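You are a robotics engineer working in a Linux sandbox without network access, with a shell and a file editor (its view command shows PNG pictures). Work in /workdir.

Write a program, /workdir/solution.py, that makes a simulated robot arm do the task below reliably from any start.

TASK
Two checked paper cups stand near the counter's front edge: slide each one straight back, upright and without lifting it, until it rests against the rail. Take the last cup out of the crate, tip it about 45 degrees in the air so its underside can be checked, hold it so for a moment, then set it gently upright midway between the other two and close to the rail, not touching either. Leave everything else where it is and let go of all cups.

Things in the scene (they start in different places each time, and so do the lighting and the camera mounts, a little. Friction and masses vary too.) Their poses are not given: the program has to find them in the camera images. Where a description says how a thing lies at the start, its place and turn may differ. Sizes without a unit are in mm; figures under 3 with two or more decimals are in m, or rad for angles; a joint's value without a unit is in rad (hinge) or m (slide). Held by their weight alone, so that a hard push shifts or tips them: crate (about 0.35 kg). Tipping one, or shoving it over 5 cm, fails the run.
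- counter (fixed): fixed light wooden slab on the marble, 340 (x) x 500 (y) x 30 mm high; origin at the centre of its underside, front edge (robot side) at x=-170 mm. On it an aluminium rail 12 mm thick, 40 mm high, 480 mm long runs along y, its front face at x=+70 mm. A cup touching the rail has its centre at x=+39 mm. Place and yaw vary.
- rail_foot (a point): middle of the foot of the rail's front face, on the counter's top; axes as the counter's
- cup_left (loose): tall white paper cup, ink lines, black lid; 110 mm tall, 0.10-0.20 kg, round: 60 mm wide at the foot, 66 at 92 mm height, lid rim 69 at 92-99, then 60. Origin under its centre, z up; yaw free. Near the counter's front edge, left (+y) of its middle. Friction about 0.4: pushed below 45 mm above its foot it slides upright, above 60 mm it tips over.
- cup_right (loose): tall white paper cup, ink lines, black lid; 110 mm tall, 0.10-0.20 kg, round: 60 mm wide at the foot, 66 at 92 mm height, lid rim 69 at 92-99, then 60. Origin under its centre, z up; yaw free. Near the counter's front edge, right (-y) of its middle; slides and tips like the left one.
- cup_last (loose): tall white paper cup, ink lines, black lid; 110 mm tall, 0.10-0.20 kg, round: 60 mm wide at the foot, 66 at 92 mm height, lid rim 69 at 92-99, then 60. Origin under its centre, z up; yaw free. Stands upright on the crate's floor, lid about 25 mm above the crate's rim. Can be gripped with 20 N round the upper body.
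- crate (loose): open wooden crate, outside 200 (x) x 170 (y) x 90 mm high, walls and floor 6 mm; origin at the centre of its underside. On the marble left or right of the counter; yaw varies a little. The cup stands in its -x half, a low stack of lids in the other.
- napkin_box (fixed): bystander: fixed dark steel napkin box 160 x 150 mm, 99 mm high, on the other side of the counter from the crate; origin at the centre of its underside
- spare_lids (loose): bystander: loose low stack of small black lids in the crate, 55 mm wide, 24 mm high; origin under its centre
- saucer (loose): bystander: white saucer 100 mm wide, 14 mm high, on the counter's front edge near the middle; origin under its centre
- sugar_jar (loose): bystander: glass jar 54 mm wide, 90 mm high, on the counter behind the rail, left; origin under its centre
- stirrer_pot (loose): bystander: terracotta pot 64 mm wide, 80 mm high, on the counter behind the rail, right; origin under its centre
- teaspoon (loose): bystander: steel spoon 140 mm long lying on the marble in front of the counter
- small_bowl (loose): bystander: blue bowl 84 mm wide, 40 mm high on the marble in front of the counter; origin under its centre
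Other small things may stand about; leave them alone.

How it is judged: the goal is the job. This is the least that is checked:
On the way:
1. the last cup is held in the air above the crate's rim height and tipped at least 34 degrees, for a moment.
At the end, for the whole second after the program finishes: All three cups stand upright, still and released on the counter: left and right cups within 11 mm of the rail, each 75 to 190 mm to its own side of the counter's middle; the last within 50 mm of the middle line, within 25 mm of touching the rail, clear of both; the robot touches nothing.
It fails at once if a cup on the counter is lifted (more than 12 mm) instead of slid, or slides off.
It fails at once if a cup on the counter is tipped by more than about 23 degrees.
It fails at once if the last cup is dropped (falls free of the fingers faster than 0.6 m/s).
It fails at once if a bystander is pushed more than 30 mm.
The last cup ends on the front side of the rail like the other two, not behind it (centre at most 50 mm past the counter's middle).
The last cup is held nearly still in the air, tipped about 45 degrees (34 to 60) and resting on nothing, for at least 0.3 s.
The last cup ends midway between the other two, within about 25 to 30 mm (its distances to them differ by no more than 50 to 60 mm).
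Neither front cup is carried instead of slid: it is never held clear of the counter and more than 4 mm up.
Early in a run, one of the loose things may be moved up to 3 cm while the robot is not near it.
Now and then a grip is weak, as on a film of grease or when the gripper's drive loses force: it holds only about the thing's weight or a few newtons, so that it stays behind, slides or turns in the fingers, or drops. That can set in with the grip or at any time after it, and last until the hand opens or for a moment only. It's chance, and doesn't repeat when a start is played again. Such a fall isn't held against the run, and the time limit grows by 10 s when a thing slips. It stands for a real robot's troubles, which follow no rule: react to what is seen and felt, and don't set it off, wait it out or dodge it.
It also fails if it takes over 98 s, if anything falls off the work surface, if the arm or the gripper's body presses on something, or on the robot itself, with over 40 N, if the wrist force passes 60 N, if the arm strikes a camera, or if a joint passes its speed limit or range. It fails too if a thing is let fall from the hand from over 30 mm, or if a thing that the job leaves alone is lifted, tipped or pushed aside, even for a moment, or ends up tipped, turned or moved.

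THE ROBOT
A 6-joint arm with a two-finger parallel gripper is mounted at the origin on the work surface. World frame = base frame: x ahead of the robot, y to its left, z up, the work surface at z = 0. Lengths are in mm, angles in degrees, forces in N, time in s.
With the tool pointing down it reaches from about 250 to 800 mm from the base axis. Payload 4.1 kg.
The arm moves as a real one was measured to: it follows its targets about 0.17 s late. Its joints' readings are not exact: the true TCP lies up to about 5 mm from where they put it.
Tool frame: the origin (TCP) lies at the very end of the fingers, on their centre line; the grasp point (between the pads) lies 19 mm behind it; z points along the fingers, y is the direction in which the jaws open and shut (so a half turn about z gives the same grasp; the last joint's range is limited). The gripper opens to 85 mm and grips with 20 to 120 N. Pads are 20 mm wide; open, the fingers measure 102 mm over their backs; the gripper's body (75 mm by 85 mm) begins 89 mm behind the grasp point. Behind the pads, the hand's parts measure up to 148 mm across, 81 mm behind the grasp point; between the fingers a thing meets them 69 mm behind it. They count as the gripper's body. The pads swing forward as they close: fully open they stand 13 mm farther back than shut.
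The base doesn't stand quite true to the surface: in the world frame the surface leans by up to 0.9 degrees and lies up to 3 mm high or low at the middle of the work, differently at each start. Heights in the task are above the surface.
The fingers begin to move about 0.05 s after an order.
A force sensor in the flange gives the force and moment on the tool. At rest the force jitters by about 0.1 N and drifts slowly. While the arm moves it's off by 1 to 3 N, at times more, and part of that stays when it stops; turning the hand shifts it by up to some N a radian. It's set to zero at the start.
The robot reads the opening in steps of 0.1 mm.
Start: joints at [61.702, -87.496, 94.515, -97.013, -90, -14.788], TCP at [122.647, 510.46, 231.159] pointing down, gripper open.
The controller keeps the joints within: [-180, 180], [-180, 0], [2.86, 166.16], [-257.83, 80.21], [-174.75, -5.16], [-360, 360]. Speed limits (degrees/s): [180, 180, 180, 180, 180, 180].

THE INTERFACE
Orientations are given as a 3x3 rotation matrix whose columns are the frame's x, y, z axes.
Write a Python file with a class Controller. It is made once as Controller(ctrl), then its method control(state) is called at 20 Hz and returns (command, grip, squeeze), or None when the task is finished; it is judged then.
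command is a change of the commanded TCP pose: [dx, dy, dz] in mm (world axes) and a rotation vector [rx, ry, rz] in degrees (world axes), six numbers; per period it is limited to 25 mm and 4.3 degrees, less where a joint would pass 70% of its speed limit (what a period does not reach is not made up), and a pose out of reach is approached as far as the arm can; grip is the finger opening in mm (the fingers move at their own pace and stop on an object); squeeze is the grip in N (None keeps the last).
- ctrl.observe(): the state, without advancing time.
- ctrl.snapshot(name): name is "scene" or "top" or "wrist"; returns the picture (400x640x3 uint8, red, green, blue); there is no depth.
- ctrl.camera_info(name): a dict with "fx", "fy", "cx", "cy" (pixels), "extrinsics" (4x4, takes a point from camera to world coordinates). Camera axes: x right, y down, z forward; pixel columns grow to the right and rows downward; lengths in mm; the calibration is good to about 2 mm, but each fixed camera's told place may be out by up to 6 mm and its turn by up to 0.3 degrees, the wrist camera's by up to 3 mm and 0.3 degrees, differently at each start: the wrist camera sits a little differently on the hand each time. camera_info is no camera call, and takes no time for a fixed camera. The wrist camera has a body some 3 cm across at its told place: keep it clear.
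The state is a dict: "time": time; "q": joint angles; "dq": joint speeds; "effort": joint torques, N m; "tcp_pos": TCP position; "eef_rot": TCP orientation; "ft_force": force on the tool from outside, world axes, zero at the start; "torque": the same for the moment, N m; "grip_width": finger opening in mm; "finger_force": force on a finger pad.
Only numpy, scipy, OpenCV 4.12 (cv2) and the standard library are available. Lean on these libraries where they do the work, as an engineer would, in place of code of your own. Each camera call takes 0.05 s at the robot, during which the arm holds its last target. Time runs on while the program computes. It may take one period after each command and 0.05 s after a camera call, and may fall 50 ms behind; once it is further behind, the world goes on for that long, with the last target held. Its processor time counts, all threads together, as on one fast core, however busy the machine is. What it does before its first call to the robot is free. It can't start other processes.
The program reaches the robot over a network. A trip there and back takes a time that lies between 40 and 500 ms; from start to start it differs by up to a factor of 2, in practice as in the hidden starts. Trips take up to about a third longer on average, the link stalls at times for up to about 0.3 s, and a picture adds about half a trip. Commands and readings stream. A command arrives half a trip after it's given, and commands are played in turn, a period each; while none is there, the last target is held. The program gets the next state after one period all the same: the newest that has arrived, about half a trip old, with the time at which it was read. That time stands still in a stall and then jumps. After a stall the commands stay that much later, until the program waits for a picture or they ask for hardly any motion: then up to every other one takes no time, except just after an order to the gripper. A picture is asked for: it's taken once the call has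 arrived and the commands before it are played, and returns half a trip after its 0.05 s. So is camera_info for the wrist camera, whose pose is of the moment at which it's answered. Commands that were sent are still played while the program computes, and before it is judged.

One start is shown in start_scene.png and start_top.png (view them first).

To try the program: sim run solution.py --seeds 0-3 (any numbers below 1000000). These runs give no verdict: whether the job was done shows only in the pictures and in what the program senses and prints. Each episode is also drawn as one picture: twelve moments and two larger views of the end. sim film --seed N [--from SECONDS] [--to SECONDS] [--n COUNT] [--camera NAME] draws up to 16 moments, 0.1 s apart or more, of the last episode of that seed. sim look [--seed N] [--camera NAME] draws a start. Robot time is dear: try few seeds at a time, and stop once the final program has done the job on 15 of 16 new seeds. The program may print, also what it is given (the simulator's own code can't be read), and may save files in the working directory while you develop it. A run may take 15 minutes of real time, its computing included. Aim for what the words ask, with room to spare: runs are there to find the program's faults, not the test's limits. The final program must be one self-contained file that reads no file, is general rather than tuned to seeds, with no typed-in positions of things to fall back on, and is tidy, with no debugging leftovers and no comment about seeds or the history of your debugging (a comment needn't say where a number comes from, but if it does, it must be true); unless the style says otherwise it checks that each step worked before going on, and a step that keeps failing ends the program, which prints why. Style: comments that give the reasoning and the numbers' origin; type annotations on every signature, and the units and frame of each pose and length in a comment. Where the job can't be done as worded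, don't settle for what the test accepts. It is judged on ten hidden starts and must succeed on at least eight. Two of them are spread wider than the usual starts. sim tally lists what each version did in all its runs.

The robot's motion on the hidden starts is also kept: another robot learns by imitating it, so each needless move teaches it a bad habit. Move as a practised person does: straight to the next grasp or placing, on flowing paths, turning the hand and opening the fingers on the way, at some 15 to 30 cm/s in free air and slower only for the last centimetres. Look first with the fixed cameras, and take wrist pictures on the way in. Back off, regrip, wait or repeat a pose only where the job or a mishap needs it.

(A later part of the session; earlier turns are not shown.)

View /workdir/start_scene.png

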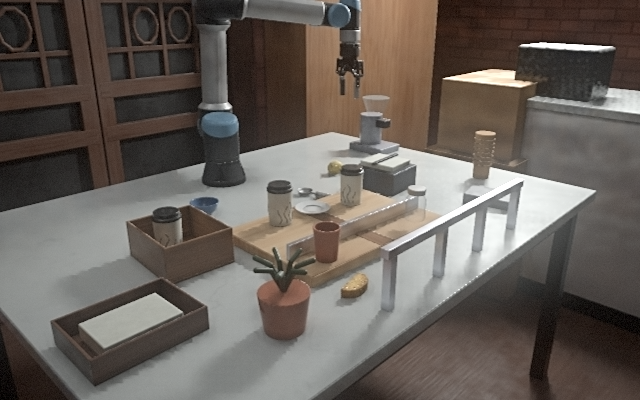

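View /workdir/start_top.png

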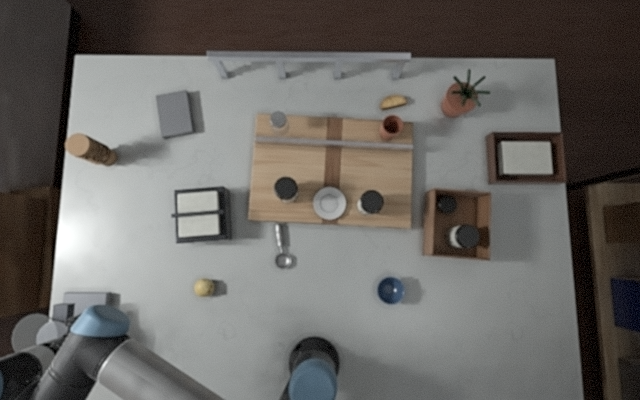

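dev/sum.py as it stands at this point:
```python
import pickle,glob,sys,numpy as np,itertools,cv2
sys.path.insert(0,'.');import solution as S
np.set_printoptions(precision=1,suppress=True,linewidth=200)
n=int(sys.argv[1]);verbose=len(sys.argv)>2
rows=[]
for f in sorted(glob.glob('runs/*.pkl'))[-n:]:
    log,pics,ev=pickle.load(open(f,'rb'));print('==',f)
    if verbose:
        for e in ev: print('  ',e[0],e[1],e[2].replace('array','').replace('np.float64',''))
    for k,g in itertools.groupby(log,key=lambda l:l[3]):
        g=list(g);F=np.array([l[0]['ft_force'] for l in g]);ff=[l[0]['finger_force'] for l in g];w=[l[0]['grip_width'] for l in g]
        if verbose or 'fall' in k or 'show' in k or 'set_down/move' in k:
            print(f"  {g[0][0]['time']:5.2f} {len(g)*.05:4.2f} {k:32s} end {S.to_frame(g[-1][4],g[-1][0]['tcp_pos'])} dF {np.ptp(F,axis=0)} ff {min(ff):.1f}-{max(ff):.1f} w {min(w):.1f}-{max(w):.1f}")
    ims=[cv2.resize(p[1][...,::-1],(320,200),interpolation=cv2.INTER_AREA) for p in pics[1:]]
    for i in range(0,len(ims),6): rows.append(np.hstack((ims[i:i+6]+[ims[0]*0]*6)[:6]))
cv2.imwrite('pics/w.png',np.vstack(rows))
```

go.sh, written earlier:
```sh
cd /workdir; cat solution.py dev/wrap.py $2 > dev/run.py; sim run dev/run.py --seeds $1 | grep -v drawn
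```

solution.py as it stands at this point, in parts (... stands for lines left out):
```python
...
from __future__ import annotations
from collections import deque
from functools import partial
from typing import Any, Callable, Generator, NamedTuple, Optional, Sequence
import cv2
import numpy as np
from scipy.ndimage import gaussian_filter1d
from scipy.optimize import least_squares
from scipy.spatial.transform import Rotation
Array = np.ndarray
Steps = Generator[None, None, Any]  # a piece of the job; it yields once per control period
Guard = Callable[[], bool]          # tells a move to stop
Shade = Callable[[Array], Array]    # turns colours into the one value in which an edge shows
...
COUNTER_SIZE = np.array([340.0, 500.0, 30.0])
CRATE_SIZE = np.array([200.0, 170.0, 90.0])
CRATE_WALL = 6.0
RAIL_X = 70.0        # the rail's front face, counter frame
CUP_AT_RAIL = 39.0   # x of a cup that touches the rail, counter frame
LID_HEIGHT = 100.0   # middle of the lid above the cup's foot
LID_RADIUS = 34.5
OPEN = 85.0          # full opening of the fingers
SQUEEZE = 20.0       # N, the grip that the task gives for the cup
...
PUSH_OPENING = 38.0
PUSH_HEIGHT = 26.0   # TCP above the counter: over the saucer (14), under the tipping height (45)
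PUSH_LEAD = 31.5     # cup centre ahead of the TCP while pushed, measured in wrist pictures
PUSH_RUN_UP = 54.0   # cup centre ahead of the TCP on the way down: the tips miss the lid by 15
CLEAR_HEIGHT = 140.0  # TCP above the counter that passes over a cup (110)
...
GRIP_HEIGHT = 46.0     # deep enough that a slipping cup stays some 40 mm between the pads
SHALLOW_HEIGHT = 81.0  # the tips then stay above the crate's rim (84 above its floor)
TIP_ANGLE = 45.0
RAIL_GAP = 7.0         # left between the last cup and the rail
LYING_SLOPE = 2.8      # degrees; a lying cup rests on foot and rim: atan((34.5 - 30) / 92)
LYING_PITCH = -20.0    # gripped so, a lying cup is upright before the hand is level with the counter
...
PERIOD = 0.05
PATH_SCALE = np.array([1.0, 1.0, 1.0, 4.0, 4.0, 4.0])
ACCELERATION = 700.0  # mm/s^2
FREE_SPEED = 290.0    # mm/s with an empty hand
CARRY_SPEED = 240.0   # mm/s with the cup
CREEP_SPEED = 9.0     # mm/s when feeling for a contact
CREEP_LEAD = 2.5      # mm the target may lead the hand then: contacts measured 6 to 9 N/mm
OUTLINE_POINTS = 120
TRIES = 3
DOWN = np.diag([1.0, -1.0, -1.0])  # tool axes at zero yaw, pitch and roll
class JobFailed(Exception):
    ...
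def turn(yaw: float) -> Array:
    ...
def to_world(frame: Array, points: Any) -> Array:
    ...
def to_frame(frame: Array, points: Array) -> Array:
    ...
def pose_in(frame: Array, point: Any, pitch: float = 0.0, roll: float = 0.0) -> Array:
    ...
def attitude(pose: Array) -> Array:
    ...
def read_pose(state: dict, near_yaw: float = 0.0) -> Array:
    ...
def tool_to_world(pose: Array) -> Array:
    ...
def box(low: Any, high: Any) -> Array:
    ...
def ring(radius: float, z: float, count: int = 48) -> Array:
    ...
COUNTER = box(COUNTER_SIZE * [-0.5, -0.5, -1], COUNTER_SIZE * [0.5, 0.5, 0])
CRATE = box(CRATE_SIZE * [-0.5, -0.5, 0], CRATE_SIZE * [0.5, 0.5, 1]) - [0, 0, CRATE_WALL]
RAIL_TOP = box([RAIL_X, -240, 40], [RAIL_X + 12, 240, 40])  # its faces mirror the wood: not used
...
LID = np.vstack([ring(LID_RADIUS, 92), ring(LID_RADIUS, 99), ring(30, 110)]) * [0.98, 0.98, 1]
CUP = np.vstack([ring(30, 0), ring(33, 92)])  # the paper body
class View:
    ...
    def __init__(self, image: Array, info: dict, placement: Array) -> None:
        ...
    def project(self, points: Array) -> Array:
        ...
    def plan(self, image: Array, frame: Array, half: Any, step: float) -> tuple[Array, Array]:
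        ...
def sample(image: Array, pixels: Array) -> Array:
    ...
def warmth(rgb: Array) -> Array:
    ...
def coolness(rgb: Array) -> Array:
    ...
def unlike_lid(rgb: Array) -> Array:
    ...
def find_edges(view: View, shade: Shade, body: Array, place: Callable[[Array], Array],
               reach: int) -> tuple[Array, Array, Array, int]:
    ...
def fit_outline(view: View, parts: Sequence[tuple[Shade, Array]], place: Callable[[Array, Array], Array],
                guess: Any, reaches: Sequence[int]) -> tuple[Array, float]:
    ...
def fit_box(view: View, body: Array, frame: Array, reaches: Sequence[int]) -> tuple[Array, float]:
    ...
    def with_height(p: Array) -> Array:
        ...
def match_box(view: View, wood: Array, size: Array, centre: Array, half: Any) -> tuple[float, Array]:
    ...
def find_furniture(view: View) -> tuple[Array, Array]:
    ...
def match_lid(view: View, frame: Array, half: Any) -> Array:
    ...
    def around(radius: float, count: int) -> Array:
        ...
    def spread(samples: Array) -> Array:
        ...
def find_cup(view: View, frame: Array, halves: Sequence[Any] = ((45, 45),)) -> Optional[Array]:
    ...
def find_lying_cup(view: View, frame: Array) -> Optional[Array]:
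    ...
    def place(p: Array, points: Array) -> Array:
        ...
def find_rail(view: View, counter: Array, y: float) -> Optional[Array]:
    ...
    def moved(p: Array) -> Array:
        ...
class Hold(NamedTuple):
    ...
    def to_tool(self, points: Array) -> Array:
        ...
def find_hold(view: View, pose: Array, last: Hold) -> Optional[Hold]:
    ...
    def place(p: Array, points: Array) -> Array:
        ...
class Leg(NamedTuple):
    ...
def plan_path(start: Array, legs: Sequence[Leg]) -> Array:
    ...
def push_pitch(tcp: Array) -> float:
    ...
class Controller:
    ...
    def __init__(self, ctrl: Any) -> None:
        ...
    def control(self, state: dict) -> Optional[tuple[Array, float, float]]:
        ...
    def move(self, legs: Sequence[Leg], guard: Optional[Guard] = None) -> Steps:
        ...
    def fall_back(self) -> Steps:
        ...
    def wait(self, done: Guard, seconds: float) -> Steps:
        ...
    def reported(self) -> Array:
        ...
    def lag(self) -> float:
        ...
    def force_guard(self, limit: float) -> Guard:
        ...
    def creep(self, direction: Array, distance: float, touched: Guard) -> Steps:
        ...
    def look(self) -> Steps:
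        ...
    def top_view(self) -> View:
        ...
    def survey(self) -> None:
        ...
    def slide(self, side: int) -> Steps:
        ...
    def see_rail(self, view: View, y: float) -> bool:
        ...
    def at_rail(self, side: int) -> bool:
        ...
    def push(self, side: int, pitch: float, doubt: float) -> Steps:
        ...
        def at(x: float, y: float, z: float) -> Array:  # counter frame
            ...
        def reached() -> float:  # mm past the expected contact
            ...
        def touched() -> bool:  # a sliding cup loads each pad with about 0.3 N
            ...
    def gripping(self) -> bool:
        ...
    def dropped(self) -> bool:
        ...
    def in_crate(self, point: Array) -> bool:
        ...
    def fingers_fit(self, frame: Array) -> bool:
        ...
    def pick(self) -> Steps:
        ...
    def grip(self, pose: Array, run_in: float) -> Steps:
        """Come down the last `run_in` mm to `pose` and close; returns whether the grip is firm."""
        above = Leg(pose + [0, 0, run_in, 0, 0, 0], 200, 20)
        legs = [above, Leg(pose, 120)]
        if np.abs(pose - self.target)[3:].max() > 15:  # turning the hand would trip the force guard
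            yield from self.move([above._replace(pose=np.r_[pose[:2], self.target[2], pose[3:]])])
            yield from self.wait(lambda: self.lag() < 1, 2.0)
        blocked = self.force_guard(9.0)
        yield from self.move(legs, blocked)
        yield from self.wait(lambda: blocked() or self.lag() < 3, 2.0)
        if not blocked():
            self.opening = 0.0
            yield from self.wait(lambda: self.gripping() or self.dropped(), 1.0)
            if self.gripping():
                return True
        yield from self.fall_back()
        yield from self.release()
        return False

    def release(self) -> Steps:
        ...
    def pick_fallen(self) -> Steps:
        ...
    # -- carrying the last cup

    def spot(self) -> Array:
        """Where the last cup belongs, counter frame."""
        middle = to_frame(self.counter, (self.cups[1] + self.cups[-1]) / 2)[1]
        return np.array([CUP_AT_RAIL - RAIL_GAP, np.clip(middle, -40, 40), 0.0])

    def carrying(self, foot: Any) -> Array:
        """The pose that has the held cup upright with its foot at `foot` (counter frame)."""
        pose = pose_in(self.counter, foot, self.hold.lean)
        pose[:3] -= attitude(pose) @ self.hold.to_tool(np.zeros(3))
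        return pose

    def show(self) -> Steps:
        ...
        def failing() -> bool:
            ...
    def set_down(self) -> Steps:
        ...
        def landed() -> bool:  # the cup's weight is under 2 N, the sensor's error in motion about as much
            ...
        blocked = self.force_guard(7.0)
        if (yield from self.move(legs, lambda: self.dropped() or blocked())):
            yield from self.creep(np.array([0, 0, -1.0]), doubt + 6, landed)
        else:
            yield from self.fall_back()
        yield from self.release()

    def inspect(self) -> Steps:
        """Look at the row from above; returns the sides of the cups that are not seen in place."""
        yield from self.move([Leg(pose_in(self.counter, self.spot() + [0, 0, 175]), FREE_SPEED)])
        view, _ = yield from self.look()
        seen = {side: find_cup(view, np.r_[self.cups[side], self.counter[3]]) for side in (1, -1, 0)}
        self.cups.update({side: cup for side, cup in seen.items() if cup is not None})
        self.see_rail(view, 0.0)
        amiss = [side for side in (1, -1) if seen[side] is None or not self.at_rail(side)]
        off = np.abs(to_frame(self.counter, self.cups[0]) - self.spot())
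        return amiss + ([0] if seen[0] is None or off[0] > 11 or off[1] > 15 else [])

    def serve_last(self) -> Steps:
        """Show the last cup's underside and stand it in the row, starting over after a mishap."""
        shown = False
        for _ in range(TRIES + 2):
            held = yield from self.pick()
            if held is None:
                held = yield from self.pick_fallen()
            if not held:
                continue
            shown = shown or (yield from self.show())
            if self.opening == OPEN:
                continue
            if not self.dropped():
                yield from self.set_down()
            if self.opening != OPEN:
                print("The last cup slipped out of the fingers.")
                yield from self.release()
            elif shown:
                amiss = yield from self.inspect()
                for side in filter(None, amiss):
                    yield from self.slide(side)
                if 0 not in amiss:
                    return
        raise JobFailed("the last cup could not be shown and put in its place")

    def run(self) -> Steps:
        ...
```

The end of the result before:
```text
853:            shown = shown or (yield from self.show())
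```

```bash
cd /workdir; python3 - <<'E'
s=open('solution.py').read()
def sub(a,b,new):
    global s
    i=s.index(a);j=s.index(b,i) if b else len(s);s=s[:i]+new+s[j:]
def rep(a,b):
    global s
    assert s.count(a)==1,a
    s=s.replace(a,b)
rep('''            if self.gripping():
                return True
''','''            if self.gripping():
                # Lift until the foot is well over the crate's rim or, elsewhere, over the other cups.
                foot_z = CRATE_SIZE[2] + 45 if self.in_crate(pose[:3]) else self.counter[2] + CLEAR_HEIGHT
                tcp_z = foot_z + np.linalg.norm(self.hold.to_tool(np.zeros(3)))
                self.way_out = [Leg(np.r_[pose[:2], tcp_z, pose[3:]], 180, 35)]
                return True
''')
sub('    def carrying(','    def inspect(','''    def carrying(self, frame: Array, foot: Any) -> Array:
        """The pose that has the held cup upright with its foot at the point `foot` of `frame`."""
        pose = pose_in(frame, foot, self.hold.lean)
        pose[:3] -= attitude(pose) @ self.hold.to_tool(np.zeros(3))
        return pose

    def look_at_hold(self) -> Steps:
        """Take a wrist picture and update the hold; returns the view and whether the cup was seen."""
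        view, pose = yield from self.look()
        seen = find_hold(view, pose, self.hold)
        self.hold = seen or self.hold
        return view, seen is not None

    def show(self) -> Steps:
        """Lift the cup and hold it tipped on the way to its place; returns whether that was done."""
        def failing() -> bool:
            return not self.gripping()

        start, lying = self.target, self.hold.lean > TIP_ANGLE
        y = (to_frame(self.counter, self.cups[0])[1] + self.spot()[1]) / 2
        # In front of the row, where the cups' old places are free.
        tipped = pose_in(self.counter, [-95, y, self.way_out[-1].pose[2] - self.counter[2]])
        if lying:  # it passes that angle on its way upright
            tipped[4] = self.hold.lean - TIP_ANGLE
        else:
            # Rolled, the cup lies on one pad instead of twisting between the two, and its
            # underside faces right, where the scene camera is.
            tipped[5] = -TIP_ANGLE
        if not (yield from self.move([Leg(tipped, CARRY_SPEED)], failing)):
            print("The grip gave way while lifting.")
            if not (self.dropped() or lying) and np.linalg.norm((self.reported() - start)[:2]) < 3:
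                # Still over its old place: stand it there again for a fresh grip.
                yield from self.move([Leg(np.r_[start[:2], self.target[2], start[3:]], 180)])
                _, seen = yield from self.look_at_hold()
                yield from self.lower(np.r_[self.cups[0], start[3]], seen)
            return False
        yield from self.look_at_hold()
        if (yield from self.wait(failing, 0.3)):  # with the picture, over half a second at rest
            return False
        axis = attitude(self.reported()) @ (self.hold.to_tool([0, 0, 1]) - self.hold.to_tool([0, 0, 0]))
        return bool(abs(np.degrees(np.arccos(axis[2])) - TIP_ANGLE) < 8)

    def set_down(self) -> Steps:
        """Bring the cup in between the other two from the front and stand it there."""
        spot = self.spot()
        front = self.carrying(self.counter, [-60, spot[1], 65])
        legs = [Leg(front, CARRY_SPEED, 50), Leg(self.carrying(self.counter, spot + [-18, 0, 32]), 180)]
        start = self.way_out[-1].pose if self.way_out else self.target
        if to_frame(self.counter, start[:3])[0] > -50:  # from over the row, come forward first
            legs.insert(0, Leg(np.r_[front[:2], start[2], front[3:]], CARRY_SPEED, 30))
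        if (yield from self.move(legs, self.dropped)):
            view, seen = yield from self.look_at_hold()
            self.see_rail(view, spot[1])
            self.cups[0] = to_world(self.counter, self.spot())
            yield from self.lower(np.r_[self.cups[0], self.counter[3]], seen)

    def lower(self, frame: Array, seen: bool) -> Steps:
        """Lower the cup on to the origin of `frame` until it is felt to stand, and let go."""
        rest = np.median(self.forces, axis=0)[2]
        blocked = self.force_guard(7.0)

        def landed() -> bool:  # the cup's weight is under 2 N, the sensor's error in motion about as much
            return self.dropped() or self.state["ft_force"][2] - rest > 3.5

        # Just seen in the hand, the cup's height is known to 3 mm; else it may have slid down.
        doubt = 5.0 if seen else 28.0
        legs = [Leg(self.carrying(frame, [0, 0, max(doubt, 18)]), 100, 10),
                Leg(self.carrying(frame, [0, 0, doubt]), 50)]
        if (yield from self.move(legs, lambda: self.dropped() or blocked())):
            yield from self.creep(np.array([0, 0, -1.0]), doubt + 6, landed)
        else:
            yield from self.fall_back()
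        yield from self.release()

''')
rep('''            if self.opening == OPEN:
                continue''','''            if self.opening == OPEN:  # it was put back
                continue''')
open('solution.py','w').write(s)
E
wc solution.py; grep -c "def " solution.py; grep "def " solution.py | sed 's/(.*//' | sort | uniq -d; sh dev/go.sh 9-16;  python3 dev/sum.py 8 v | grep -E "==|find_hold|show/|set_down/(move|lower/move|lower/rel)" | cut -c1-150
```

View /workdir/pics/w.png

```text
  884  5796 44931 solution.py
73
    def __init__
    def place
seed 9: ran (24.85 s, 0.19 s of it while the program computed)
  peaks (forces smoothed over 0.04 s; joint_speed as a share of its limit): {'wrist_N': 11.44, 'joint_speed': 0.37}
  printed:
    row [array([ 39.3, 111.3,  -0.9]), array([33.2, -2.5,  0.2]), array([  39.7, -119. ,   -0. ])] []
    Done: three cups stand along the rail.
seed 10: ran (25.07 s, 0.15 s of it while the program computed)
  peaks (forces smoothed over 0.04 s; joint_speed as a share of its limit): {'wrist_N': 10.64, 'joint_speed': 0.3}
  printed:
    row [array([ 39.9, 145.7,   2.1]), array([33.6,  0.9,  1.2]), array([  39.4, -142.6,   -1.7])] []
    Done: three cups stand along the rail.
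seed 11: ran (26.92 s, 0.07 s of it while the program computed)
  peaks (forces smoothed over 0.04 s; joint_speed as a share of its limit): {'wrist_N': 12.47, 'joint_speed': 0.29}
  printed:
    row [array([ 39.3, 120.7,   0.7]), array([31.7, -8. ,  2. ]), array([  39.1, -137.6,    2. ])] []
    Done: three cups stand along the rail.
seed 12: ran (26.27 s, 0.08 s of it while the program computed)
  peaks (forces smoothed over 0.04 s; joint_speed as a share of its limit): {'wrist_N': 12.13, 'joint_speed': 0.29}
  printed:
    row [array([ 38.4, 120.9,   0.8]), array([31.7, -7.5,  2.7]), array([  38.6, -134.4,    1.1])] []
    Done: three cups stand along the rail.
seed 13: ran (27.25 s, 0.1 s of it while the program computed)
  peaks (forces smoothed over 0.04 s; joint_speed as a share of its limit): {'wrist_N': 11.66, 'joint_speed': 0.34}
  printed:
    row [array([ 39.1, 134. ,  -0.7]), array([32.8,  6.6, -0.2]), array([  39.2, -126.3,   -1.9])] []
    Done: three cups stand along the rail.
seed 14: ran (26.47 s, 0.12 s of it while the program computed)
  peaks (forces smoothed over 0.04 s; joint_speed as a share of its limit): {'wrist_N': 15.52, 'joint_speed': 0.39}
  printed:
    row [array([ 38.7, 122.3,   0.8]), array([32.3,  3.9,  1.3]), array([  38.9, -115.2,    0.1])] []
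    Done: three cups stand along the rail.
seed 15: ran (26.31 s, 0.05 s of it while the program computed)
  peaks (forces smoothed over 0.04 s; joint_speed as a share of its limit): {'wrist_N': 12.74, 'joint_speed': 0.32}
  printed:
    row [array([ 39.9, 113.4,   3.2]), array([32.7, -8.7,  2. ]), array([  39.5, -125.9,   -1.6])] []
    Done: three cups stand along the rail.
seed 16: ran (26.14 s, 0.12 s of it while the program computed)
  peaks (forces smoothed over 0.04 s; joint_speed as a share of its limit): {'wrist_N': 12.95, 'joint_speed': 0.35}
  printed:
    row [array([ 39.4, 156.7,  -0.1]), array([37.4, 20.4,  2.1]), array([  39.3, -126.1,    1.3])] []
    Done: three cups stand along the rail.
8 run
== runs/r1799218347.29.pkl
   19.12 find_hold Hold(lid=([  0.2,  -0.2, -51.9]), lean=(-0.06699665001520484))
   21.7 find_hold Hold(lid=([  0.2,   0. , -51.9]), lean=(-0.1704483798668981))
  16.73 2.20 serve_last/show/move             end [-102.2  207.6  150.9] dF [2.5 2.  8.7] ff 21.8-22.9 w 67.5-67.5
  18.93 0.20 serve_last/show/look_at_hold/look/look/wait end [-96.8 187.5 151. ] dF [1.3 0.9 1.3] ff 22.9-22.9 w 67.5-67.5
  19.12 0.30 serve_last/show/wait             end [-95.1 181.5 151.4] dF [0.3 0.4 0.1] ff 22.9-22.9 w 67.5-67.5
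  19.65 1.85 serve_last/set_down/move         end [-18.5  -6.4  94.9] dF [3.8 2.8 3. ] ff 22.9-22.9 w 67.5-67.5
  21.70 0.60 serve_last/set_down/lower/move   end [26.1 -7.7 68.5] dF [1.4 1.  1. ] ff 22.9-22.9 w 67.5-67.5
  23.42 0.20 serve_last/set_down/lower/release/wait end [32.1 -7.7 49.9] dF [1.9 0.4 7.4] ff 23.3-23.9 w 67.5-67.5
== runs/r1799218347.94.pkl
   19.61 find_hold Hold(lid=([  0.6,   1. , -52.8]), lean=(0.5854920171603509))
   22.19 find_hold Hold(lid=([  0.5,   1.1, -52.8]), lean=(0.13153625870526436))
  17.11 2.30 serve_last/show/move             end [-109.9  223.9  158.3] dF [ 4.2 10.1 20.5] ff 14.8-23.0 w 67.5-68.0
  19.41 0.20 serve_last/show/look_at_hold/look/look/wait end [-98.7 202.  158.3] dF [0.7 0.9 0.7] ff 23.0-23.1 w 67.5-67.5
  19.61 0.30 serve_last/show/wait             end [-95.1 195.  158.7] dF [0.5 0.5 0.3] ff 23.1-23.1 w 67.5-67.5
  20.14 1.85 serve_last/set_down/move         end [-20.8  -4.3  95. ] dF [3.5 7.8 3.6] ff 23.0-23.1 w 67.5-67.5
  22.19 0.60 serve_last/set_down/lower/move   end [26.3 -6.1 67.7] dF [1.2 1.  1.2] ff 23.0-23.0 w 67.5-67.5
  23.93 0.25 serve_last/set_down/lower/release/wait end [31.9 -6.1 49. ] dF [ 3.   1.1 11.6] ff 0.0-23.9 w 67.5-70.0
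== runs/r1799218349.69.pkl
   18.03 find_hold Hold(lid=([  0.3,  -1.9, -52.9]), lean=(0.5558577229450264))
   20.5 find_hold Hold(lid=([  0.3,  -1.8, -52.9]), lean=(0.9093992040584236))
  15.68 2.20 serve_last/show/move             end [-103.  -210.8  155. ] dF [ 3.1  4.3 10.7] ff 20.5-23.0 w 67.4-67.5
  17.88 0.15 serve_last/show/look_at_hold/look/look/wait end [ -97.7 -195.6  155.2] dF [1.3 0.3 0.6] ff 23.0-23.0 w 67.4-67.4
  18.03 0.30 serve_last/show/wait             end [ -95.1 -188.5  155.7] dF [0.7 1.1 0.6] ff 23.0-23.0 w 67.4-67.4
  18.50 1.85 serve_last/set_down/move         end [-11.7  -3.4  90.9] dF [2.2 4.1 4. ] ff 23.0-23.0 w 67.4-67.4
  20.50 0.60 serve_last/set_down/lower/move   end [29.1 -2.  65.1] dF [2.7 0.9 0.8] ff 23.0-23.0 w 67.4-67.4
  22.22 0.20 serve_last/set_down/lower/release/wait end [33.2 -1.9 47.8] dF [3.3 0.9 9.2] ff 0.3-23.8 w 67.4-68.9
== runs/r1799218350.82.pkl
   17.65 find_hold Hold(lid=([ -0.2,   1.3, -51.4]), lean=(0.9261403519153992))
   20.12 find_hold Hold(lid=([ -0.2,   1.3, -51.4]), lean=(0.9241427746785761))
  15.35 2.15 serve_last/show/move             end [-100.  -211.2  153.5] dF [ 3.4  4.2 14.7] ff 10.8-23.0 w 67.3-67.9
  17.50 0.15 serve_last/show/look_at_hold/look/look/wait end [ -96.8 -196.   153.8] dF [0.4 0.4 0.5] ff 23.0-23.0 w 67.3-67.3
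  17.65 0.30 serve_last/show/wait             end [ -95.1 -188.9  154.3] dF [0.6 0.6 0.7] ff 23.0-23.0 w 67.3-67.3
  18.12 1.85 serve_last/set_down/move         end [-11.   -2.5  92.4] dF [3.1 3.8 3.1] ff 23.0-23.0 w 67.3-67.3
  20.12 0.60 serve_last/set_down/lower/move   end [29.  -1.6 66.9] dF [1.6 0.9 1.4] ff 23.0-23.0 w 67.3-67.3
  21.98 0.20 serve_last/set_down/lower/release/wait end [33.7 -1.6 47.9] dF [ 1.9  0.8 12.3] ff 0.0-24.1 w 67.3-69.7
== runs/r1799218388.05.pkl
   19.2 find_hold Hold(lid=([  0.1,   0.8, -51.9]), lean=(0.35435725246985833))
   21.76 find_hold Hold(lid=([  0.1,   0.9, -51.9]), lean=(0.2208593754619544))
  16.80 2.20 serve_last/show/move             end [-102.6  224.8  153. ] dF [ 2.8  2.6 11.1] ff 21.3-22.9 w 67.2-67.2
  19.00 0.20 serve_last/show/look_at_hold/look/look/wait end [-96.9 204.  153.2] dF [1.5 0.5 1.2] ff 22.9-22.9 w 67.2-67.2
  19.20 0.30 serve_last/show/wait             end [-95.1 197.9 153.5] dF [0.7 1.3 0.7] ff 22.9-22.9 w 67.2-67.2
  19.71 1.85 serve_last/set_down/move         end [-17.2   5.9  94.5] dF [3.4 2.7 2.5] ff 22.8-22.9 w 67.2-67.2
  21.76 0.60 serve_last/set_down/lower/move   end [26.9  4.7 68.3] dF [1.7 0.8 1.2] ff 22.9-22.9 w 67.2-67.2
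  23.57 0.20 serve_last/set_down/lower/release/wait end [32.7  4.6 49.2] dF [2.6 0.8 8.3] ff 23.7-24.4 w 67.2-67.2
== runs/r1799218395.23.pkl
   19.05 find_hold Hold(lid=([ -0.4,   1.5, -51.7]), lean=(0.7733457994223916))
   21.81 find_hold Hold(lid=([ -0.4,   1.6, -51.7]), lean=(0.6176850069088933))
  16.65 2.20 serve_last/show/move             end [-100.9 -217.5  151.6] dF [ 3.3  5.6 14.5] ff 21.3-23.0 w 67.2-67.3
  18.85 0.20 serve_last/show/look_at_hold/look/look/wait end [ -96.4 -196.3  151.9] dF [0.4 0.5 1.3] ff 23.0-23.0 w 67.2-67.2
  19.05 0.30 serve_last/show/wait             end [ -95.1 -190.1  152.4] dF [0.5 0.5 0.5] ff 23.0-23.0 w 67.2-67.2
  19.56 1.85 serve_last/set_down/move         end [-16.6   5.8  94.8] dF [3.8 4.2 5.6] ff 23.0-23.0 w 67.2-67.2
  21.81 0.60 serve_last/set_down/lower/move   end [28.4  7.9 68.2] dF [0.9 1.2 1.9] ff 23.0-23.0 w 67.2-67.2
  24.13 0.30 serve_last/set_down/lower/release/wait end [33.8  7.9 47.7] dF [0.7 1.4 8.9] ff 23.4-24.2 w 67.2-67.2
== runs/r1799218397.87.pkl
   19.07 find_hold Hold(lid=([  0.8,  -2.8, -51.3]), lean=(0.4171480996750161))
   21.58 find_hold Hold(lid=([  0.8,  -2.7, -51.3]), lean=(0.5892980717640472))
  16.73 2.15 serve_last/show/move             end [-107.2  197.6  153.3] dF [ 3.   3.8 10.4] ff 21.3-23.0 w 67.5-67.7
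  18.88 0.20 serve_last/show/look_at_hold/look/look/wait end [-97.9 178.  153.4] dF [1.5 2.4 0.9] ff 23.0-23.1 w 67.5-67.5
  19.07 0.30 serve_last/show/wait             end [-95.1 172.3 153.7] dF [0.5 0.9 0.2] ff 23.1-23.1 w 67.5-67.5
  19.58 1.80 serve_last/set_down/move         end [-18.4 -10.1  95.2] dF [2.2 3.6 2.5] ff 23.0-23.1 w 67.5-67.5
  21.58 0.60 serve_last/set_down/lower/move   end [ 25.  -11.1  69.5] dF [1.7 1.3 1.3] ff 23.0-23.0 w 67.5-67.5
  23.39 0.20 serve_last/set_down/lower/release/wait end [ 32.5 -11.3  49.7] dF [1.2 1.  6.7] ff 23.5-24.0 w 67.5-67.5
== runs/r1799218409.00.pkl
   19.13 find_hold Hold(lid=([ -0.1,  -0.4, -48.6]), lean=(3.2696954178233084))
   21.68 find_hold Hold(lid=([  0. ,  -0.3, -48.6]), lean=(3.626287908728892))
  16.73 2.20 serve_last/show/move             end [-107.8 -203.6  150.2] dF [2.8 3.5 9.4] ff 21.1-23.7 w 66.9-67.2
  18.93 0.20 serve_last/show/look_at_hold/look/look/wait end [ -97.8 -184.3  150.5] dF [1.2 0.9 2.5] ff 23.7-23.7 w 66.9-66.9
  19.13 0.30 serve_last/show/wait             end [ -95.1 -179.2  150.9] dF [0.3 0.8 0.6] ff 23.7-23.7 w 66.9-66.9
  19.62 1.85 serve_last/set_down/move         end [-12.   12.9  96.6] dF [2.2 3.1 2.8] ff 23.7-23.7 w 66.9-66.9
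  21.68 0.60 serve_last/set_down/lower/move   end [30.8 14.3 70.5] dF [1.4 0.9 1.5] ff 23.7-23.7 w 66.9-66.9
  23.27 0.20 serve_last/set_down/lower/release/wait end [35.2 14.4 52.8] dF [0.4 0.5 1.4] ff 24.1-24.5 w 66.9-66.9
```

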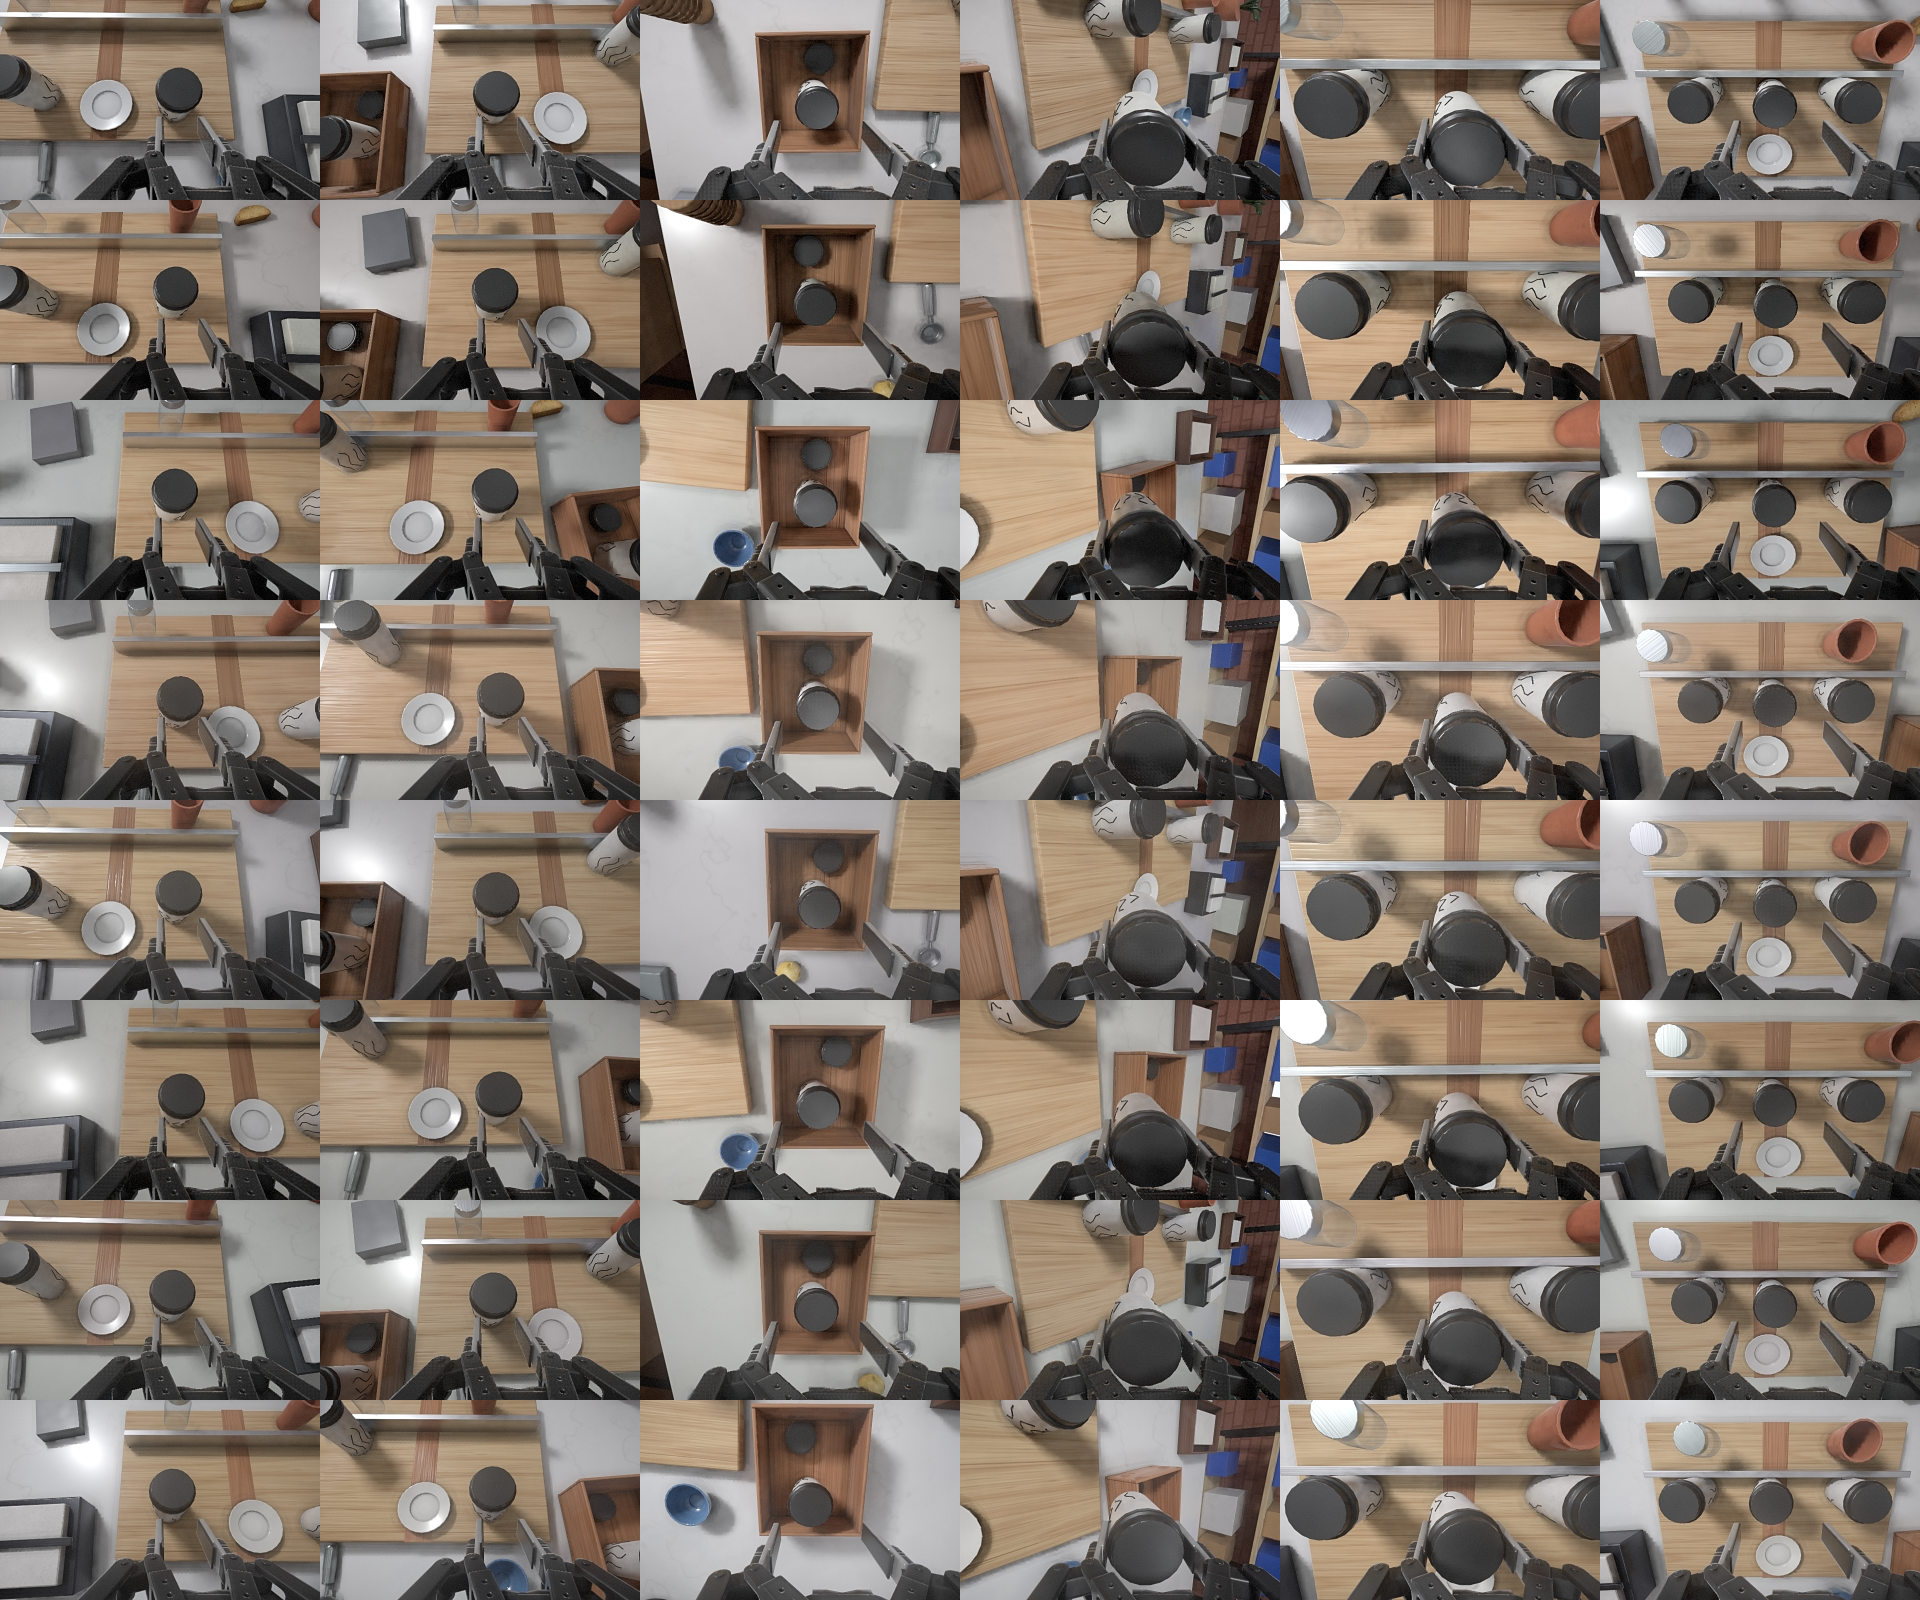

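```bash
cd /workdir; cat > dev/d.py <<'E'
import pickle,glob,sys,numpy as np
sys.path.insert(0,'.');import solution as S
np.set_printoptions(precision=2,suppress=True,linewidth=200)
log,pics,ev=pickle.load(open(sorted(glob.glob('runs/*.pkl'))[int(sys.argv[1])],'rb'))
for e in ev:
    if float(sys.argv[2])-3<e[0]<float(sys.argv[3]): print(e)
for st,t,o,n,c in log[::int(sys.argv[4]) if len(sys.argv)>4 else 1]:
    if float(sys.argv[2])<st['time']<float(sys.argv[3]): print(f"{st['time']:.2f} {n[-28:]:28s}",np.round(S.to_frame(c,st['tcp_pos']),1),round(t[2]-st['tcp_pos'][2],1),st['ft_force'],f"{st['grip_width']:.1f} {st['finger_force']:.2f}")
E
python3 dev/d.py -1 16.4 18.2; python3 dev/d.py -1 22.3 23.8 | grep -v "^("; echo; python3 dev/d.py -5 15 16.2| grep -v "^("
```

```text
(14.88, 'fit_outline', '(array([ 366.9, -334.9,   10.9]), 0.85)')
(14.88, 'fit_outline', '(array([ 407.6, -334.5,    3.8]), 0.52)')
(14.88, 'fit_outline', '(array([ 407.6, -334.5,    3.8]), 0.52)')
16.43 serve_last/pick/grip/wait    [-195.3 -373.1   29.1] -2.1 [-4.68  3.14  0.25] 85.0 0.00
16.48 serve_last/pick/grip/wait    [-195.3 -373.1   28.2] -1.2 [-4.8   3.52  0.06] 85.0 0.00
16.52 serve_last/pick/grip/wait    [-195.3 -373.1   27.7] -0.7 [-4.81  3.16  0.19] 85.0 0.00
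16.58 serve_last/pick/grip/wait    [-195.3 -373.1   27.4] -0.4 [-5.1   2.83  0.28] 84.5 0.00
16.63 serve_last/pick/grip/wait    [-195.3 -373.1   27.2] -0.2 [-4.84  3.19  0.07] 77.9 0.00
16.68 serve_last/pick/grip/wait    [-195.3 -373.1   27.1] -0.1 [-5.28  3.14  0.31] 71.6 0.00
16.73 serve_last/show/move         [-195.1 -373.3   27.4] 0.5 [-6.38  3.89  6.12] 67.2 21.12
16.78 serve_last/show/move         [-195.1 -373.3   27.4] 3.1 [-6.08  4.22  6.56] 67.2 21.08
16.83 serve_last/show/move         [-195.1 -373.3   27.4] 7.4 [-6.02  3.75  6.73] 67.2 21.09
16.88 serve_last/show/move         [-195.1 -373.3   27.4] 13.5 [-5.86  3.65  5.99] 67.2 21.06
16.93 serve_last/show/move         [-195.2 -373.3   27.5] 21.2 [-5.09  3.24  1.39] 67.2 22.04
16.98 serve_last/show/move         [-195.3 -373.1   27.9] 29.7 [-5.59  3.19 -2.03] 67.2 22.87
17.03 serve_last/show/move         [-195.4 -372.9   29.4] 37.2 [-5.2   3.33 -2.38] 67.2 22.88
17.08 serve_last/show/move         [-195.5 -372.9   32.2] 43.3 [-4.66  3.72 -2.54] 67.2 22.88
17.13 serve_last/show/move         [-195.4 -372.9   36.6] 48.0 [-5.71  3.67 -2.69] 67.2 22.88
17.18 serve_last/show/move         [-195.4 -373.    42.4] 51.1 [-5.72  3.22 -1.9 ] 67.2 22.88
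17.23 serve_last/show/move         [-195.3 -373.1   49.4] 53.1 [-4.58  2.88 -1.78] 67.2 22.88
17.28 serve_last/show/move         [-195.3 -373.2   57.2] 54.2 [-5.15  2.76 -2.32] 67.2 22.88
17.32 serve_last/show/move         [-195.2 -373.3   64.2] 56.3 [-4.81  2.77 -1.13] 67.2 22.88
17.38 serve_last/show/move         [-195.2 -373.3   74.2] 55.0 [-5.11  3.35 -0.89] 67.2 22.88
17.43 serve_last/show/move         [-195.1 -373.4   82.9] 53.3 [-4.91  3.5  -1.75] 67.2 22.88
17.48 serve_last/show/move         [-195.1 -373.4   91.8] 49.9 [-6.01  4.54 -1.37] 67.2 22.88
17.53 serve_last/show/move         [-195.1 -373.4  100.7] 45.2 [-5.02  3.34 -1.82] 67.2 22.88
17.57 serve_last/show/move         [-195.  -373.3  108.1] 40.8 [-4.33  2.76 -1.78] 67.2 22.88
17.63 serve_last/show/move         [-194.7 -372.7  118.2] 32.5 [-4.87  2.92 -1.43] 67.2 22.88
17.68 serve_last/show/move         [-194.  -371.6  126. ] 25.1 [-4.87  2.94 -1.09] 67.2 22.89
17.73 serve_last/show/move         [-193.1 -369.7  132.8] 18.3 [-4.5   3.1  -1.75] 67.2 22.89
17.78 serve_last/show/move         [-191.8 -367.   138.4] 12.7 [-5.1   2.8  -0.54] 67.2 22.89
17.83 serve_last/show/move         [-190.  -363.4  142.8] 8.4 [-5.13  2.3  -0.57] 67.2 22.89
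17.88 serve_last/show/move         [-187.6 -358.9  146. ] 5.2 [-5.28  1.59 -0.73] 67.2 22.89
17.93 serve_last/show/move         [-184.7 -353.3  148. ] 3.2 [-5.27  1.29 -0.2 ] 67.2 22.89
17.98 serve_last/show/move         [-181.3 -346.7  149.1] 2.0 [-6.11  1.54 -0.6 ] 67.2 22.89
18.03 serve_last/show/move         [-177.5 -339.4  149.8] 1.4 [-6.42  2.88 -0.52] 67.2 22.89
18.07 serve_last/show/move         [-174.2 -333.1  150.1] 1.1 [-6.53  1.84 -0.45] 67.2 22.89
18.13 serve_last/show/move         [-169.5 -323.9  150.3] 0.9 [-4.25  2.39 -1.12] 67.2 22.88
18.18 serve_last/show/move         [-165.4 -315.9  150.3] 0.8 [-4.42  1.09 -0.96] 67.2 22.77
22.32 rve_last/set_down/lower/move [26.2 14.3 76.2] -16.8 [-4.91  4.08 -0.76] 66.9 23.70
22.37 rve_last/set_down/lower/move [28.7 14.3 73.4] -16.2 [-5.99  3.7  -1.28] 66.9 23.69
22.42 rve_last/set_down/lower/move [30.8 14.3 70.5] -14.1 [-5.82  3.67 -1.46] 66.9 23.69
22.47 ve_last/set_down/lower/creep [32.3 14.3 67.7] -11.2 [-5.76  2.94 -1.78] 66.9 23.69
22.52 ve_last/set_down/lower/creep [33.4 14.3 65. ] -8.5 [-5.31  3.17 -1.55] 66.9 23.69
22.56 ve_last/set_down/lower/creep [33.9 14.3 62.8] -6.3 [-5.35  3.3  -2.17] 66.9 23.69
22.62 ve_last/set_down/lower/creep [34.4 14.3 60.2] -3.7 [-5.04  4.15 -2.46] 66.9 23.69
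22.67 ve_last/set_down/lower/creep [34.5 14.3 58.6] -2.5 [-5.52  3.81 -2.08] 66.9 23.69
22.72 ve_last/set_down/lower/creep [34.7 14.3 57.6] -2.0 [-5.28  4.   -1.25] 66.9 23.69
22.77 ve_last/set_down/lower/creep [34.8 14.3 57. ] -1.9 [-5.08  3.92 -1.64] 66.9 23.69
22.82 ve_last/set_down/lower/creep [34.8 14.3 56.7] -2.0 [-4.9   4.06 -1.67] 66.9 23.69
22.86 ve_last/set_down/lower/creep [34.9 14.3 56.5] -2.3 [-4.95  4.16 -1.79] 66.9 23.69
22.92 ve_last/set_down/lower/creep [34.9 14.3 56.2] -2.4 [-5.1   3.79 -1.52] 66.9 23.69
22.97 ve_last/set_down/lower/creep [34.9 14.3 55.8] -2.5 [-5.36  3.95 -1.32] 66.9 23.69
23.02 ve_last/set_down/lower/creep [34.9 14.3 55.5] -2.5 [-5.3   3.62 -1.35] 66.9 23.69
23.07 ve_last/set_down/lower/creep [34.9 14.3 55. ] -2.5 [-5.17  3.66 -1.75] 66.9 23.69
23.12 ve_last/set_down/lower/creep [34.9 14.3 54.6] -2.5 [-5.43  3.64 -1.28] 66.9 23.69
23.17 ve_last/set_down/lower/creep [34.9 14.3 54.2] -2.5 [-5.12  3.78 -0.95] 66.9 23.69
23.22 t_down/lower/creep/fall_back [35.  14.3 53.7] 0.0 [-4.63  4.26  1.52] 66.9 23.95
23.27 /set_down/lower/release/wait [35.2 14.3 53.6] 0.2 [-4.42  4.33  3.3 ] 66.9 24.10
23.32 /set_down/lower/release/wait [35.3 14.4 53.3] 0.5 [-4.26  4.13  2.76] 66.9 24.25
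23.37 /set_down/lower/release/wait [35.3 14.4 52.9] 0.8 [-4.15  4.2   2.52] 66.9 24.45
23.41 /set_down/lower/release/wait [35.2 14.4 52.8] 0.9 [-4.    3.87  1.87] 66.9 24.46
23.47 ve_last/inspect/inspect/move [35.  14.3 53. ] 1.7 [-4.6   3.56  0.54] 74.0 0.00
23.52 ve_last/inspect/inspect/move [35.  14.3 53.2] 4.0 [-5.14  3.38  0.55] 81.5 0.00
23.57 ve_last/inspect/inspect/move [35.  14.3 53.5] 8.0 [-4.67  3.27  0.  ] 84.9 0.00
23.61 ve_last/inspect/inspect/move [35.  14.3 53.6] 13.9 [-4.66  3.69 -0.28] 85.0 0.00
23.67 ve_last/inspect/inspect/move [34.9 14.3 53.8] 21.4 [-4.29  3.38 -0.26] 85.0 0.00
23.72 ve_last/inspect/inspect/move [34.9 14.3 54.5] 30.1 [-4.5   3.55 -0.41] 85.0 0.00
23.77 ve_last/inspect/inspect/move [34.8 14.3 56.1] 38.4 [-5.52  3.56 -0.43] 85.0 0.00

15.05 serve_last/pick/grip/wait    [-133.4 -374.8   30.6] -3.1 [-4.3  -2.59 -0.14] 85.0 0.00
15.10 serve_last/pick/grip/wait    [-133.4 -374.8   29.2] -1.8 [-4.45 -2.35 -0.55] 85.0 0.00
15.15 serve_last/pick/grip/wait    [-133.4 -374.8   28.4] -1.0 [-3.92 -2.98  0.19] 85.0 0.00
15.20 serve_last/pick/grip/wait    [-133.4 -374.9   28. ] -0.5 [-4.52 -3.05  0.03] 85.0 0.00
15.25 serve_last/pick/grip/wait    [-133.4 -374.9   27.8] -0.3 [-4.19 -3.2  -0.2 ] 82.5 0.00
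15.30 serve_last/pick/grip/wait    [-133.4 -374.9   27.6] -0.2 [-4.22 -3.29 -0.18] 75.4 0.00
15.35 serve_last/show/move         [-133.4 -374.8   27.5] 0.8 [-7.33 -5.74 11.53] 67.9 10.82
15.40 serve_last/show/move         [-133.2 -375.1   27.8] 3.0 [-5.29 -2.27  6.33] 67.4 20.76
15.45 serve_last/show/move         [-133.2 -375.1   27.8] 7.2 [-5.28 -2.11  6.53] 67.4 20.80
15.50 serve_last/show/move         [-133.2 -375.1   27.9] 13.1 [-5.19 -2.77  5.28] 67.4 20.92
15.55 serve_last/show/move         [-133.3 -375.    28. ] 20.6 [-4.31 -3.46 -1.7 ] 67.3 22.86
15.60 serve_last/show/move         [-133.5 -374.8   28.7] 28.8 [-4.45 -2.81 -2.41] 67.3 22.95
15.65 serve_last/show/move         [-133.6 -374.7   30.5] 35.8 [-4.68 -3.14 -2.33] 67.3 22.95
15.70 serve_last/show/move         [-133.6 -374.7   33.8] 41.4 [-4.79 -3.49 -3.17] 67.3 22.96
15.75 serve_last/show/move         [-133.6 -374.7   38.5] 45.5 [-4.93 -3.11 -2.32] 67.3 22.96
15.80 serve_last/show/move         [-133.5 -374.8   44.6] 48.2 [-4.84 -3.69 -2.38] 67.3 22.96
15.85 serve_last/show/move         [-133.4 -374.8   51.9] 49.9 [-4.77 -3.23 -1.88] 67.3 22.96
15.90 serve_last/show/move         [-133.3 -374.9   59.8] 50.8 [-4.33 -4.34 -2.73] 67.3 22.96
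15.95 serve_last/show/move         [-133.3 -375.    68.1] 51.3 [-4.63 -3.04 -2.11] 67.3 22.96
16.00 serve_last/show/move         [-133.2 -375.1   76.6] 51.8 [-4.93 -2.7  -2.1 ] 67.3 22.96
16.05 serve_last/show/move         [-133.2 -375.1   85.3] 50.9 [-5.08 -3.31 -1.49] 67.3 22.96
16.10 serve_last/show/move         [-133.2 -375.1   94.1] 48.3 [-4.25 -1.66 -2.45] 67.3 22.96
16.15 serve_last/show/move         [-133.1 -375.1  102.9] 44.3 [-4.54 -3.26 -2.39] 67.3 22.96
```

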